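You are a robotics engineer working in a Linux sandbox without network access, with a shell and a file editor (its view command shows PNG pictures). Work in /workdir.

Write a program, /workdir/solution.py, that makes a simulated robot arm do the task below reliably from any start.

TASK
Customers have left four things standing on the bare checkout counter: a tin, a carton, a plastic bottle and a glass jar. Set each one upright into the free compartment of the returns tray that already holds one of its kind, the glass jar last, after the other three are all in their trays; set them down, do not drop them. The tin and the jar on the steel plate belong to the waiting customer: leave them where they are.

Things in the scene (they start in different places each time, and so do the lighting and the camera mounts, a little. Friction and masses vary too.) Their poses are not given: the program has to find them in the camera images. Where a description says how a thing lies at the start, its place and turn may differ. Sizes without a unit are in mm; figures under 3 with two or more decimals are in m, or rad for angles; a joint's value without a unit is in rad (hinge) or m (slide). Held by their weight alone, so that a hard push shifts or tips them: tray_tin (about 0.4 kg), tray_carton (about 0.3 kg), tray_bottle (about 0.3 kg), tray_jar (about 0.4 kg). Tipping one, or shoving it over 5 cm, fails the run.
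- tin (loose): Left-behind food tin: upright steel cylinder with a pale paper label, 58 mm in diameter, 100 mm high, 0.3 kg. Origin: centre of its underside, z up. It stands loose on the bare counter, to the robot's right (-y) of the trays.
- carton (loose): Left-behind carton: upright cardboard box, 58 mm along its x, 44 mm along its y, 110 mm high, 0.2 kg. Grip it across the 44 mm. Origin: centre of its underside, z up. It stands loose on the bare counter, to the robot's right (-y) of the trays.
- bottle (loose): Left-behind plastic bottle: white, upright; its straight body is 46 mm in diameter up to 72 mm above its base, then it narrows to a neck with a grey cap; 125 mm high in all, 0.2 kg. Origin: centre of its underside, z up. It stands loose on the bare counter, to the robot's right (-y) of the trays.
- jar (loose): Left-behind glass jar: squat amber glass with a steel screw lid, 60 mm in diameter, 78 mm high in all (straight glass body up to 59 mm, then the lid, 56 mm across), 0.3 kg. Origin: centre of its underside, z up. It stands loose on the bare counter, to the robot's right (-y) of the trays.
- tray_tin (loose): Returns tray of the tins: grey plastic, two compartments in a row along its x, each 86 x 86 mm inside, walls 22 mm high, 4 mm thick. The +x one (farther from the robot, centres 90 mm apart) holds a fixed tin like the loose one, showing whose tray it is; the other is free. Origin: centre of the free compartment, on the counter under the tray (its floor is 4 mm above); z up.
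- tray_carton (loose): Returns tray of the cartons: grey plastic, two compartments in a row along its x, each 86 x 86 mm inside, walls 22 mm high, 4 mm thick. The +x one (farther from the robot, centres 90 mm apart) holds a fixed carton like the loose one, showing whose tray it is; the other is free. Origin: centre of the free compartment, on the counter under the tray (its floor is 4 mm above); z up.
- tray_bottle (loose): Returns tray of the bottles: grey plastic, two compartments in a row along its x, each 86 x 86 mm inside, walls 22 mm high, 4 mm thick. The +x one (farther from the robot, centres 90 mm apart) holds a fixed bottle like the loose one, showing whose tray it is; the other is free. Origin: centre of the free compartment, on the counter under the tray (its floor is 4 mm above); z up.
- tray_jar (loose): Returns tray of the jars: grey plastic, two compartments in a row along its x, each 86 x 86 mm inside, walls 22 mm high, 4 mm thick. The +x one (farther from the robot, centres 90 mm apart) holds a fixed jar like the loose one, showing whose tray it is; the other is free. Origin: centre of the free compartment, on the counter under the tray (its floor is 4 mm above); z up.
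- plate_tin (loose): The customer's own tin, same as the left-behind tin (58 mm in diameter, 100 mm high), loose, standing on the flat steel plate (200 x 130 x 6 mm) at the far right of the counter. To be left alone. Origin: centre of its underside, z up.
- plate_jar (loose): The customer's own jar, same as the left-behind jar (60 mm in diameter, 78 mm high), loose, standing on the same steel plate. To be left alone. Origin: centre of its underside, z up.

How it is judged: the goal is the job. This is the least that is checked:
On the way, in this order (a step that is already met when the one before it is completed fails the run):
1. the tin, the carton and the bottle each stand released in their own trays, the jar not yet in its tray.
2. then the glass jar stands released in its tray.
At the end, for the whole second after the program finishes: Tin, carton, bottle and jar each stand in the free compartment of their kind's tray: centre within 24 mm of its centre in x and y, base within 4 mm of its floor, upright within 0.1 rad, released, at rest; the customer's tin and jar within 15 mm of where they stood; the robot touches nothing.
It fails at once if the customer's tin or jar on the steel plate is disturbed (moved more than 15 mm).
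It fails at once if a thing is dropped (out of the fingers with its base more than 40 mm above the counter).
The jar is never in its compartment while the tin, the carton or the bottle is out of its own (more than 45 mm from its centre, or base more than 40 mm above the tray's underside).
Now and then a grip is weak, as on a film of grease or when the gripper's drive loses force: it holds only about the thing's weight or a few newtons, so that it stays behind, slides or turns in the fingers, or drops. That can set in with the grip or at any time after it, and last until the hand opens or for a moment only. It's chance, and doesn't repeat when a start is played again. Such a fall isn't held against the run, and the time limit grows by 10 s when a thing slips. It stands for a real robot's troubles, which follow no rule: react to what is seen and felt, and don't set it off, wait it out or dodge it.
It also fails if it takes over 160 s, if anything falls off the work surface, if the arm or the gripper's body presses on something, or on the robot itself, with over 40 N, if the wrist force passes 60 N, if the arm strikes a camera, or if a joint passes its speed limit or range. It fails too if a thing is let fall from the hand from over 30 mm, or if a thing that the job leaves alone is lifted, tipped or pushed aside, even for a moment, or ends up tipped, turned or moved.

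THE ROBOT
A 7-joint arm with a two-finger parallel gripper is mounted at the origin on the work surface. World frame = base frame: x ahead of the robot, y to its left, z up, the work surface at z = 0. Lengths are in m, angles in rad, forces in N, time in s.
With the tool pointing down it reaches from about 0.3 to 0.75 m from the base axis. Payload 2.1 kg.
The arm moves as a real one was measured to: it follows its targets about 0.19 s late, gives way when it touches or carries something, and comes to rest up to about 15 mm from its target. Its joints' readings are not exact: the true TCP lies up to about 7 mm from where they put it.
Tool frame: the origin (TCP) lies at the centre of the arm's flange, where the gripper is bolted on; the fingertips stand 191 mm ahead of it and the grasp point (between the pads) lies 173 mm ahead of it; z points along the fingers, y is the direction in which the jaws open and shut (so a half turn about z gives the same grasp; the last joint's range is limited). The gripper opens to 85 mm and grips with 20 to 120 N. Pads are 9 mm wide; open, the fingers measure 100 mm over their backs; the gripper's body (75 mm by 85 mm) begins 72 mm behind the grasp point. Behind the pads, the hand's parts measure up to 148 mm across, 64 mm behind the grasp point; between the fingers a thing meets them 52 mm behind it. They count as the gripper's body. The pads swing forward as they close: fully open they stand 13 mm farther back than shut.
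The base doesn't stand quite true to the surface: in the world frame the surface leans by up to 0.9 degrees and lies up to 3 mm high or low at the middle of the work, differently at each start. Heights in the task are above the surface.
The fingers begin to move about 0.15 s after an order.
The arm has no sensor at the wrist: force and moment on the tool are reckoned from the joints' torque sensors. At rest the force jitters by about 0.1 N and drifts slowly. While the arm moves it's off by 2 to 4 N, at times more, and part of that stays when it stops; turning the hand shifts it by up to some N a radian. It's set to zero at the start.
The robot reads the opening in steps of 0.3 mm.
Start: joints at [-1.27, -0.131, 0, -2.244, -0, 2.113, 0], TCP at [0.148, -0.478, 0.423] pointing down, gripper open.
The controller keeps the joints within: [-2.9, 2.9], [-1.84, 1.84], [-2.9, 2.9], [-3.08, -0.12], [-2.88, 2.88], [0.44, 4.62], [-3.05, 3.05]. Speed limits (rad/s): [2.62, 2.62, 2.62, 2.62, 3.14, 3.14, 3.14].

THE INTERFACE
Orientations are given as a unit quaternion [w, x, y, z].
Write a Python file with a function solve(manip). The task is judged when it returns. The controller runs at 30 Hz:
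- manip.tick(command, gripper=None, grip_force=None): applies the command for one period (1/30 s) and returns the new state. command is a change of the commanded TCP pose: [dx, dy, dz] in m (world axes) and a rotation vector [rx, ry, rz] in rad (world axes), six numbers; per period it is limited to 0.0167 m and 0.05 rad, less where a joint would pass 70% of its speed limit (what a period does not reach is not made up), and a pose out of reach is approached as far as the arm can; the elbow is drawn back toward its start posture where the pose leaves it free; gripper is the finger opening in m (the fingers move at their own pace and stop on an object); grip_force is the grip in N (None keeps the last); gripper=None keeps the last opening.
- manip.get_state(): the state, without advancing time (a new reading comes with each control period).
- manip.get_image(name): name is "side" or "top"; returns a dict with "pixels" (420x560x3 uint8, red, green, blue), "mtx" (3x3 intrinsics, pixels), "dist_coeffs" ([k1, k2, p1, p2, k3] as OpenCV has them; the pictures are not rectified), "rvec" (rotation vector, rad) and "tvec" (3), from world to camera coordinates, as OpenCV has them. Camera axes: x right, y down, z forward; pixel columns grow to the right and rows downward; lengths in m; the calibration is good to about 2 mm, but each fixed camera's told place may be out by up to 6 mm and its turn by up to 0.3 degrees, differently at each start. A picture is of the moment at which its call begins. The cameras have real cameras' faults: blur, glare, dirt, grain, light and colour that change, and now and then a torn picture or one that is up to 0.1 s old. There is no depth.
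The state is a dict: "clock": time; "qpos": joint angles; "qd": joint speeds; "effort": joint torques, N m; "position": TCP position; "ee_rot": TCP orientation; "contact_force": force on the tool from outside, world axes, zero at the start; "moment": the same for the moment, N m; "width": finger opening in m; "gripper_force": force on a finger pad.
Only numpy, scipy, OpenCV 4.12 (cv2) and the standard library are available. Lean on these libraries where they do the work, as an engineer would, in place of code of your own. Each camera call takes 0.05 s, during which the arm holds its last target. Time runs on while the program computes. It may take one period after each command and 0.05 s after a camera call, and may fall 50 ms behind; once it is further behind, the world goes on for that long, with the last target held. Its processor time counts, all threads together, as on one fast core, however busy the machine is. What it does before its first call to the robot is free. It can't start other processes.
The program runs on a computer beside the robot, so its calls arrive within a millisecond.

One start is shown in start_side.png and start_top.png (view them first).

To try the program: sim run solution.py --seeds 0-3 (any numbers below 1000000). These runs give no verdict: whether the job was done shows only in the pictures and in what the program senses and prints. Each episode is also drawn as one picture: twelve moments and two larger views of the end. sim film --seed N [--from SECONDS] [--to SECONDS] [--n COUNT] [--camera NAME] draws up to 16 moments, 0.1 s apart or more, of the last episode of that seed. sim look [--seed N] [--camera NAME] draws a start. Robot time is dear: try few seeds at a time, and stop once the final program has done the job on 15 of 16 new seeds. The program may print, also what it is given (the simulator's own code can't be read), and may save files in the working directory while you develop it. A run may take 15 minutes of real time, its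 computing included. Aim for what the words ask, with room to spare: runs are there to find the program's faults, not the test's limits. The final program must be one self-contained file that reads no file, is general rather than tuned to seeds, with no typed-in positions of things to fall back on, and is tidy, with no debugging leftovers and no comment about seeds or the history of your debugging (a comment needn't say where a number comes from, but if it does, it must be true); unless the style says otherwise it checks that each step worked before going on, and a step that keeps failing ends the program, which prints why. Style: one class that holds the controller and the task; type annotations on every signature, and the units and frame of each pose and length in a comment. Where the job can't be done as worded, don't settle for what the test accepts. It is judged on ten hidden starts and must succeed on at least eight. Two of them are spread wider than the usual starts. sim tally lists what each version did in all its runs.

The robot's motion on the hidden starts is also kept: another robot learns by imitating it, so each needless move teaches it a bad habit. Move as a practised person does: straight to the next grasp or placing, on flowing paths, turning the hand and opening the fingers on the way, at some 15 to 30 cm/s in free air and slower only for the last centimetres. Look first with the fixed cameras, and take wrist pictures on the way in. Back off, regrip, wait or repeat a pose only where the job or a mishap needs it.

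View /workdir/start_side.png

View /workdir/start_top.png

```bash
cd /workdir; ls -la; sim --help; sim run --help; sim look --help; sim film --help; nproc; python3 -c "import cv2,scipy,numpy;print(cv2.__version__,scipy.__version__,numpy.__version__)"; python3 --version
```

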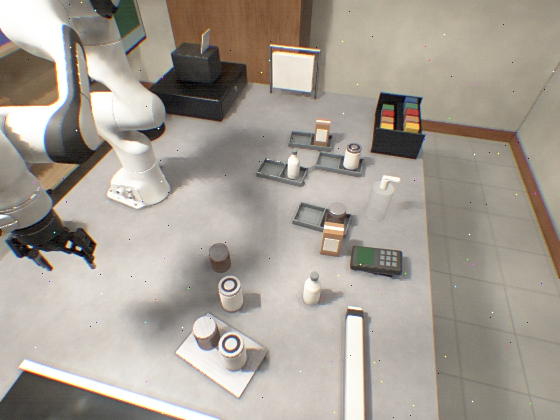

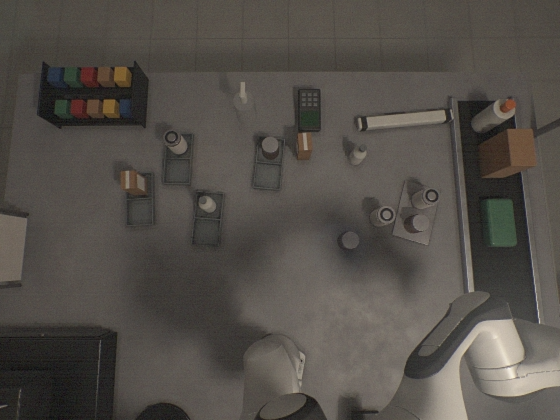

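```text
total 672
drwxr-xr-x  3 agent agent   4096 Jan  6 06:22 .
drwxr-xr-x 23 root  root    4096 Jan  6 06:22 ..
drwxr-xr-x  2 agent agent   4096 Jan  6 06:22 pics
-rw-r--r--  1 agent agent 334632 Jan  1  1970 start_side.png
-rw-r--r--  1 agent agent 336381 Jan  1  1970 start_top.png
usage: sim [-h] {run,look,film,tally} ...

positional arguments:
  {run,look,film,tally}

options:
  -h, --help            show this help message and exit
usage: sim run [-h] [--seeds SEEDS] [--film] program

positional arguments:
  program

options:
  -h, --help     show this help message and exit
  --seeds SEEDS
  --film
usage: sim look [-h] [--seed SEED] [--camera CAMERA]

options:
  -h, --help       show this help message and exit
  --seed SEED
  --camera CAMERA
usage: sim film [-h] [--seed SEED] [--from START] [--to STOP] [--n N]
                [--camera CAMERA]

options:
  -h, --help       show this help message and exit
  --seed SEED
  --from START
  --to STOP
  --n N
  --camera CAMERA
4
4.12.0 1.16.1 2.3.5
Python 3.13.15
```

```bash
cd /workdir; mkdir -p data; cat > grab.py <<'E'
import numpy as np, pickle, os, time
def solve(manip):
    out={'state':manip.get_state(),'side':[],'top':[]}
    for i in range(5):
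        for c in ('side','top'):
            out[c].append(manip.get_image(c))
    n=len([f for f in os.listdir('data') if f.endswith('.pkl')])
    pickle.dump(out,open('data/g_%d.pkl'%int(time.time()*1000),'wb'))
    print(out['state'])
    for c in ('side','top'):
        print({k:v for k,v in out[c][0].items() if k!='pixels'})
E
sim run grab.py --seeds 0-1; ls data pics; sim tally
```

```bash
cd /workdir; sim look --seed 2; sim look --seed 2 --camera top; ls pics; python3 -c "
import cv2
for c in ('side','top'):
    a=cv2.imread(f'start_{c}.png'); cv2.imwrite(f'/tmp/{c}.png',cv2.resize(a,None,fx=3,fy=3,interpolation=cv2.INTER_CUBIC))"
```

```text
seed 0: ran (1.8 s)
  peaks (forces smoothed over 0.04 s; joint_speed as a share of its limit): {'wrist_N': 0.04, 'joint_speed': 0.0}
  printed:
    {'clock': 0.0, 'qpos': array([-1.27000227e+00, -1.31788257e-01,  7.83345672e-04, -2.24297019e+00,
           -1.98049621e-07,  2.11283394e+00,  4.44386955e-06]), 'qd': array([-6.33313425e-04, -4.65684353e-04, -4.65742052e-04,  3.05780829e-04,
            4.30984762e-04,  9.96331780e-04,  2.17731673e-05]), 'effort': array([ -0.19417543, -25.84994918,  -0.27492639,  22.99876183,
             0.67792037,   2.34593026,   0.0375702 ]), 'position': array([ 0.14856778, -0.47758954,  0.42340979]), 'ee_rot': array([ 5.31212618e-04,  8.05299741e-01, -5.92867305e-01,  6.34603306e-04]), 'contact_force': array([0., 0., 0.]), 'moment': array([-0.00169411, -0.00109581, -0.0025482 ]), 'gripper_force': 0.0, 'width': 0.08534599999999999}
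    {'mtx': array([[332.5875,   0.    , 279.5875],
           [  0.    , 332.5875, 211.95  ],
           [  0.    ,   0.    ,   1.    ]]), 'dist_coeffs': array([0., 0., 0., 0., 0.]), 'rvec': array([ 2.33987189,  0.32616839, -0.12308036]), 'tvec': array([-0.47041693, -0.06940126,  1.25703753])}
    {'mtx': array([[342.39625,   0.     , 277.02375],
           [  0.     , 341.8975 , 207.42625],
           [  0.     ,   0.     ,   1.     ]]), 'dist_coeffs': array([-0.05383,  0.0624 ,  0.00013,  0.00065, -0.02057]), 'rvec': array([ 2.13206277, -2.14877302,  0.15511208]), 'tvec': array([-0.00143507,  0.48945461,  1.10906099])}
seed 1: ran (1.8 s)
  peaks (forces smoothed over 0.04 s; joint_speed as a share of its limit): {'wrist_N': 0.04, 'joint_speed': 0.0}
  printed:
    {'clock': 0.0, 'qpos': array([-1.26999958e+00, -1.31789989e-01,  7.73754334e-04, -2.24297368e+00,
            7.36767448e-07,  2.11284130e+00, -1.06015264e-06]), 'qd': array([-0.00063145,  0.00048924,  0.00081247,  0.00099483,  0.0003369 ,
            0.00119875,  0.00012636]), 'effort': array([  0.19250552, -25.93474443,   0.17790394,  23.01755466,
             0.72947403,   2.35457329,   0.03653035]), 'position': array([ 0.1485644, -0.4775904,  0.4234097]), 'ee_rot': array([ 5.32045847e-04,  8.05299209e-01, -5.92868025e-01,  6.37464041e-04]), 'contact_force': array([0., 0., 0.]), 'moment': array([ 0.00251459, -0.00575327,  0.00170216]), 'gripper_force': 0.0, 'width': 0.08534599999999999}
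    {'mtx': array([[332.5875,   0.    , 279.5875],
           [  0.    , 332.5875, 211.95  ],
           [  0.    ,   0.    ,   1.    ]]), 'dist_coeffs': array([0., 0., 0., 0., 0.]), 'rvec': array([ 2.36539026,  0.27878647, -0.1568677 ]), 'tvec': array([-0.47418797, -0.04402458,  1.25984109])}
    {'mtx': array([[342.39625,   0.     , 277.02375],
           [  0.     , 341.8975 , 207.42625],
           [  0.     ,   0.     ,   1.     ]]), 'dist_coeffs': array([-0.05383,  0.0624 ,  0.00013,  0.00065, -0.02057]), 'rvec': array([ 2.12256056, -2.16586384,  0.1566592 ]), 'tvec': array([0.01966233, 0.4854051 , 1.13136251])}
2 run
data:
g_1799216613401.pkl
g_1799216613513.pkl

pics:
version 1, grab.py: 2 runs, on seeds 0-1; peak wrist force 0 N, highest fall 0 mm, largest shift of a thing to be left alone 0 mm
The program as it stands hasn't run.
```

```text
picture: /workdir/pics/look_1.png
picture: /workdir/pics/look_2.png
look_1.png
look_2.png
```

View /tmp/side.png

View /tmp/top.png

View /workdir/pics/look_1.png

View /workdir/pics/look_2.png

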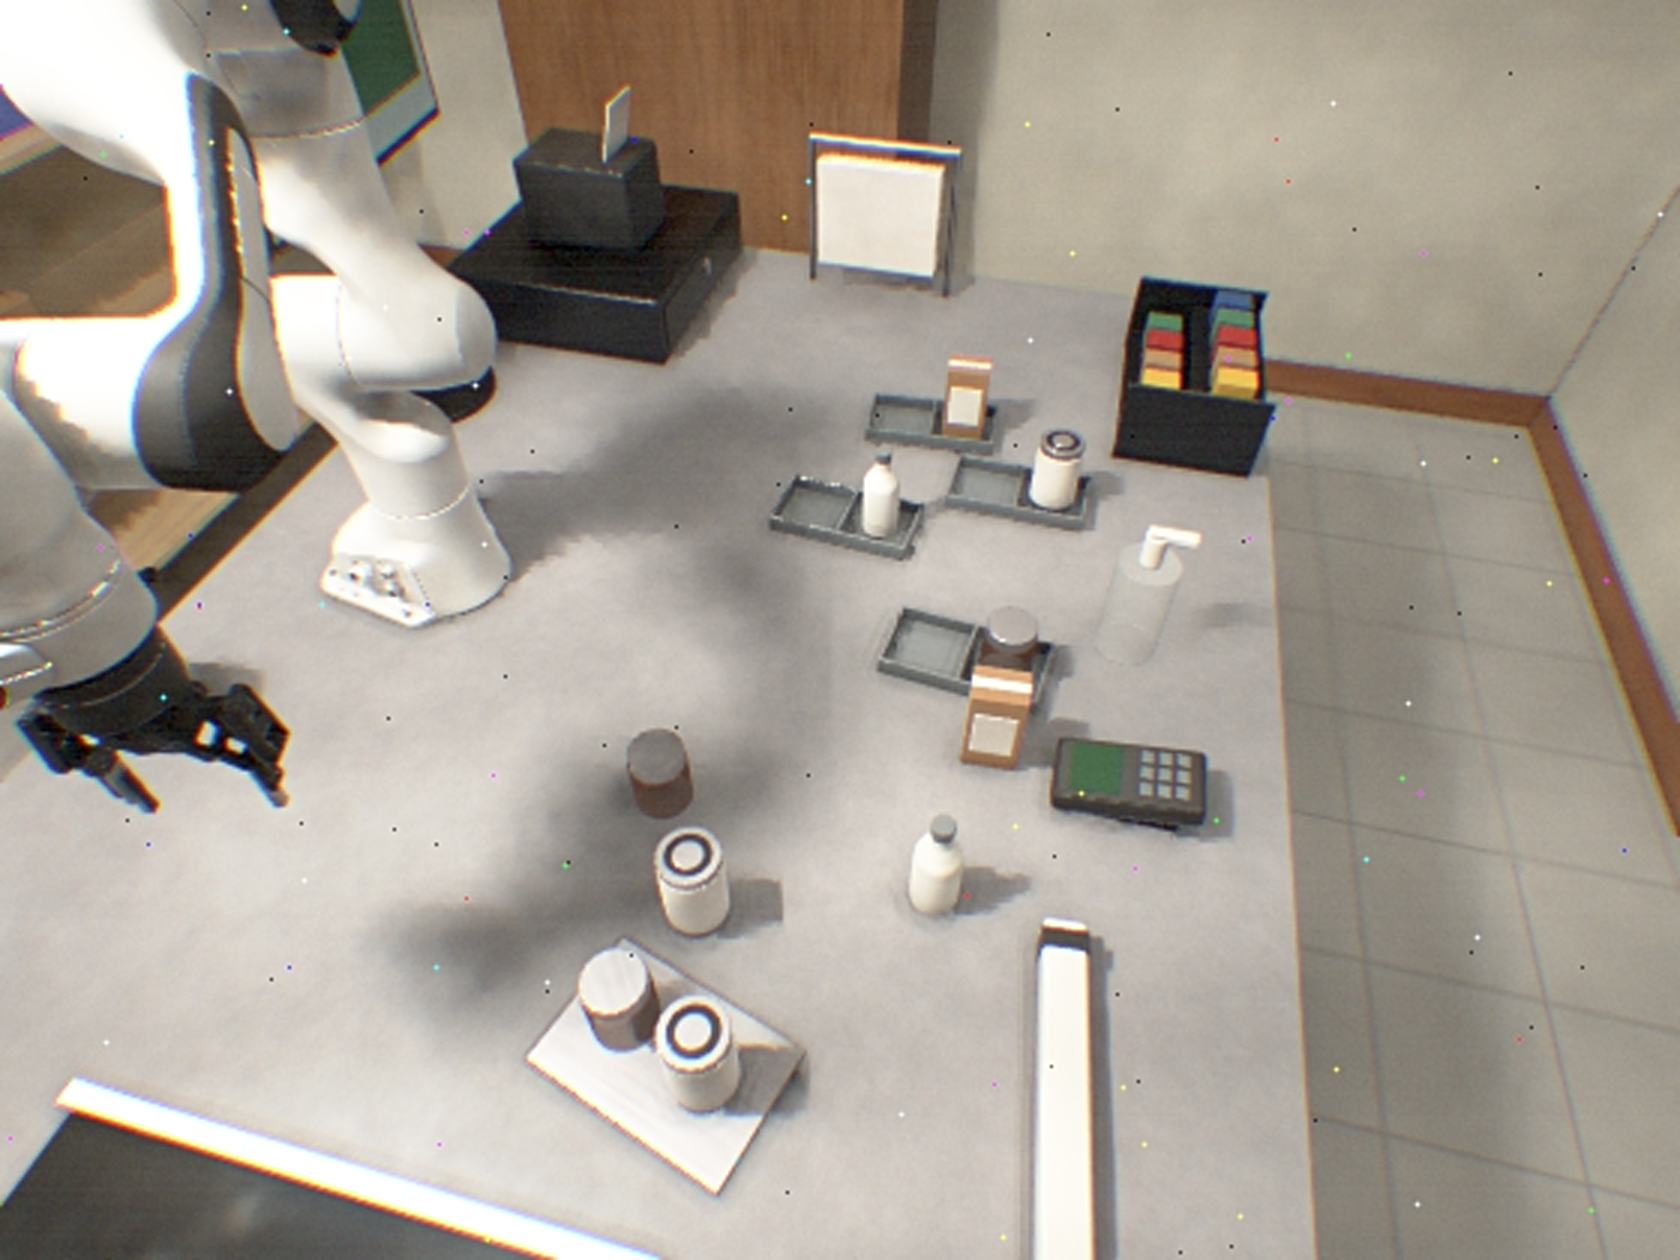

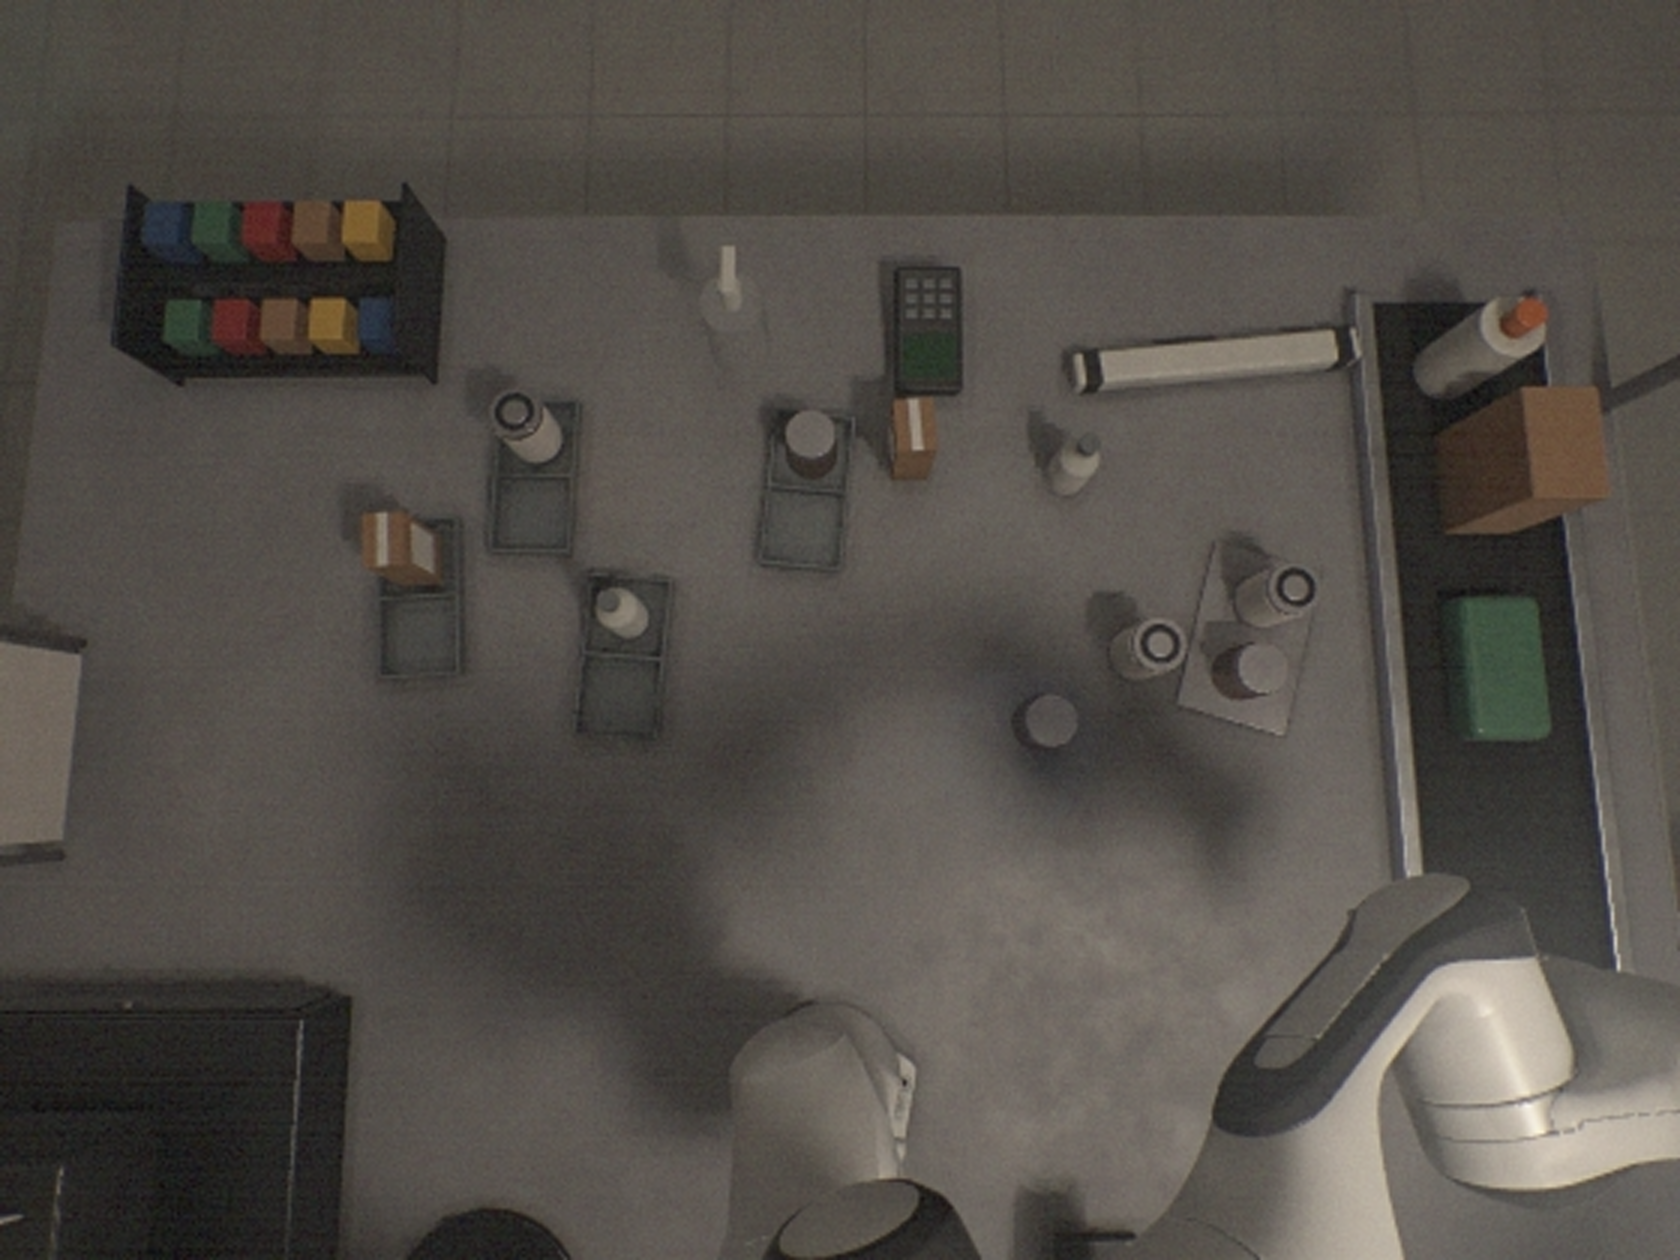

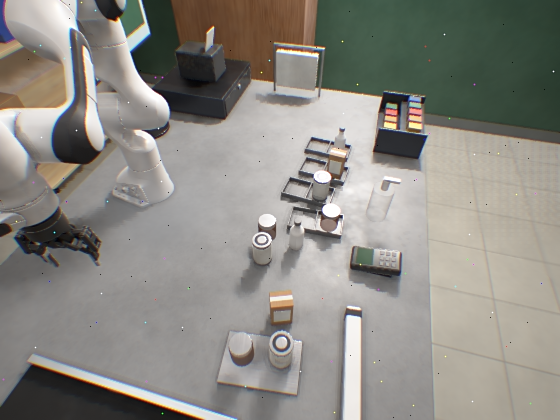

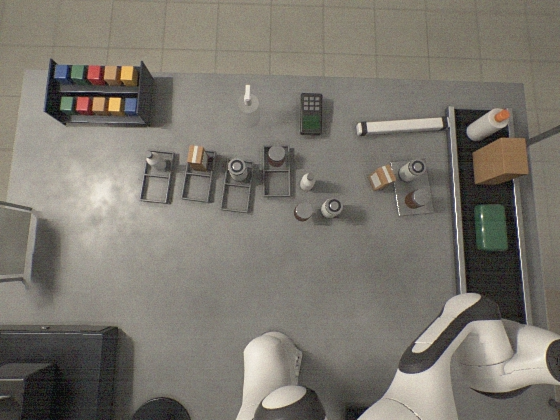

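```bash
cd /workdir; sed -i '/print/d;/^    for c in (.side.,.top.):$/d' grab.py; cat grab.py; sim run grab.py --seeds 2-23 | grep -v peaks | tail -5; cat > common.py <<'E'
import pickle,glob,numpy as np,cv2
def load(i): return pickle.load(open(sorted(glob.glob('/workdir/data/g_*.pkl'))[i],'rb'))
def N(): return len(glob.glob('/workdir/data/g_*.pkl'))
E
python3 -c "
from common import *
for k in range(2):
  for c in ('top','side'):
    ims=[]
    for i in range(k*12,k*12+12):
        d=load(i); a=np.median([f['pixels'] for f in d[c]],0).astype(np.uint8)[...,::-1]
        a=a[70:300,70:490] if c=='top' else a[90:420,130:440]
        a=cv2.resize(a,None,fx=1.5,fy=1.5,interpolation=cv2.INTER_CUBIC); cv2.putText(a,str(i),(5,20),0,.7,(0,0,255),2); ims.append(a)
    n=3 if c=='top' else 4
    cv2.imwrite(f'/tmp/m_{c}{k}.png',np.vstack([np.hstack(ims[j:j+n]) for j in range(0,12,n)]))
for i in range(N()):
    d=load(i)
    print(i,[np.round(-cv2.Rodrigues(d[c][0]['rvec'])[0].T@d[c][0]['tvec'],3) for c in ('top','side')])
"
```

```text
import numpy as np, pickle, os, time
def solve(manip):
    out={'state':manip.get_state(),'side':[],'top':[]}
    for i in range(5):
        for c in ('side','top'):
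            out[c].append(manip.get_image(c))
    n=len([f for f in os.listdir('data') if f.endswith('.pkl')])
    pickle.dump(out,open('data/g_%d.pkl'%int(time.time()*1000),'wb'))
seed 20: ran (1.8 s)
seed 21: ran (1.8 s)
seed 22: ran (1.8 s)
seed 23: ran (1.8 s)
22 run
0 [array([0.314, 0.01 , 1.19 ]), array([ 0.709, -0.753,  0.862])]
1 [array([ 0.318, -0.011,  1.17 ]), array([ 0.699, -0.776,  0.846])]
2 [array([0.308, 0.014, 1.193]), array([ 0.692, -0.759,  0.879])]
3 [array([0.306, 0.004, 1.19 ]), array([ 0.666, -0.748,  0.848])]
4 [array([ 3.110e-01, -1.000e-03,  1.196e+00]), array([ 0.722, -0.779,  0.882])]
5 [array([0.31 , 0.006, 1.179]), array([ 0.681, -0.769,  0.859])]
6 [array([ 0.349, -0.008,  1.186]), array([ 0.708, -0.77 ,  0.862])]
7 [array([ 0.288, -0.015,  1.172]), array([ 0.674, -0.783,  0.864])]
8 [array([0.338, 0.019, 1.185]), array([ 0.718, -0.766,  0.888])]
9 [array([0.322, 0.015, 1.194]), array([ 0.721, -0.747,  0.874])]
10 [array([ 0.349, -0.008,  1.201]), array([ 0.725, -0.755,  0.884])]
11 [array([0.308, 0.024, 1.181]), array([ 0.673, -0.743,  0.891])]
12 [array([3.440e-01, 1.000e-03, 1.196e+00]), array([ 0.693, -0.766,  0.876])]
13 [array([0.3  , 0.007, 1.195]), array([ 0.7  , -0.766,  0.895])]
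14 [array([0.323, 0.015, 1.185]), array([ 0.684, -0.767,  0.874])]
15 [array([ 0.313, -0.006,  1.194]), array([ 0.718, -0.774,  0.863])]
16 [array([ 3.040e-01, -1.000e-03,  1.191e+00]), array([ 0.691, -0.767,  0.87 ])]
17 [array([0.334, 0.007, 1.179]), array([ 0.691, -0.787,  0.846])]
18 [array([ 0.305, -0.011,  1.191]), array([ 0.676, -0.761,  0.887])]
19 [array([ 0.323, -0.008,  1.186]), array([ 0.689, -0.775,  0.871])]
20 [array([0.321, 0.037, 1.194]), array([ 0.679, -0.77 ,  0.871])]
21 [array([0.347, 0.033, 1.182]), array([ 0.702, -0.749,  0.872])]
22 [array([0.311, 0.002, 1.165]), array([ 0.701, -0.764,  0.872])]
23 [array([0.316, 0.022, 1.203]), array([ 0.678, -0.765,  0.89 ])]
```

View /tmp/m_top0.png

View /tmp/m_side0.png

View /tmp/m_top1.png

View /tmp/m_side1.png

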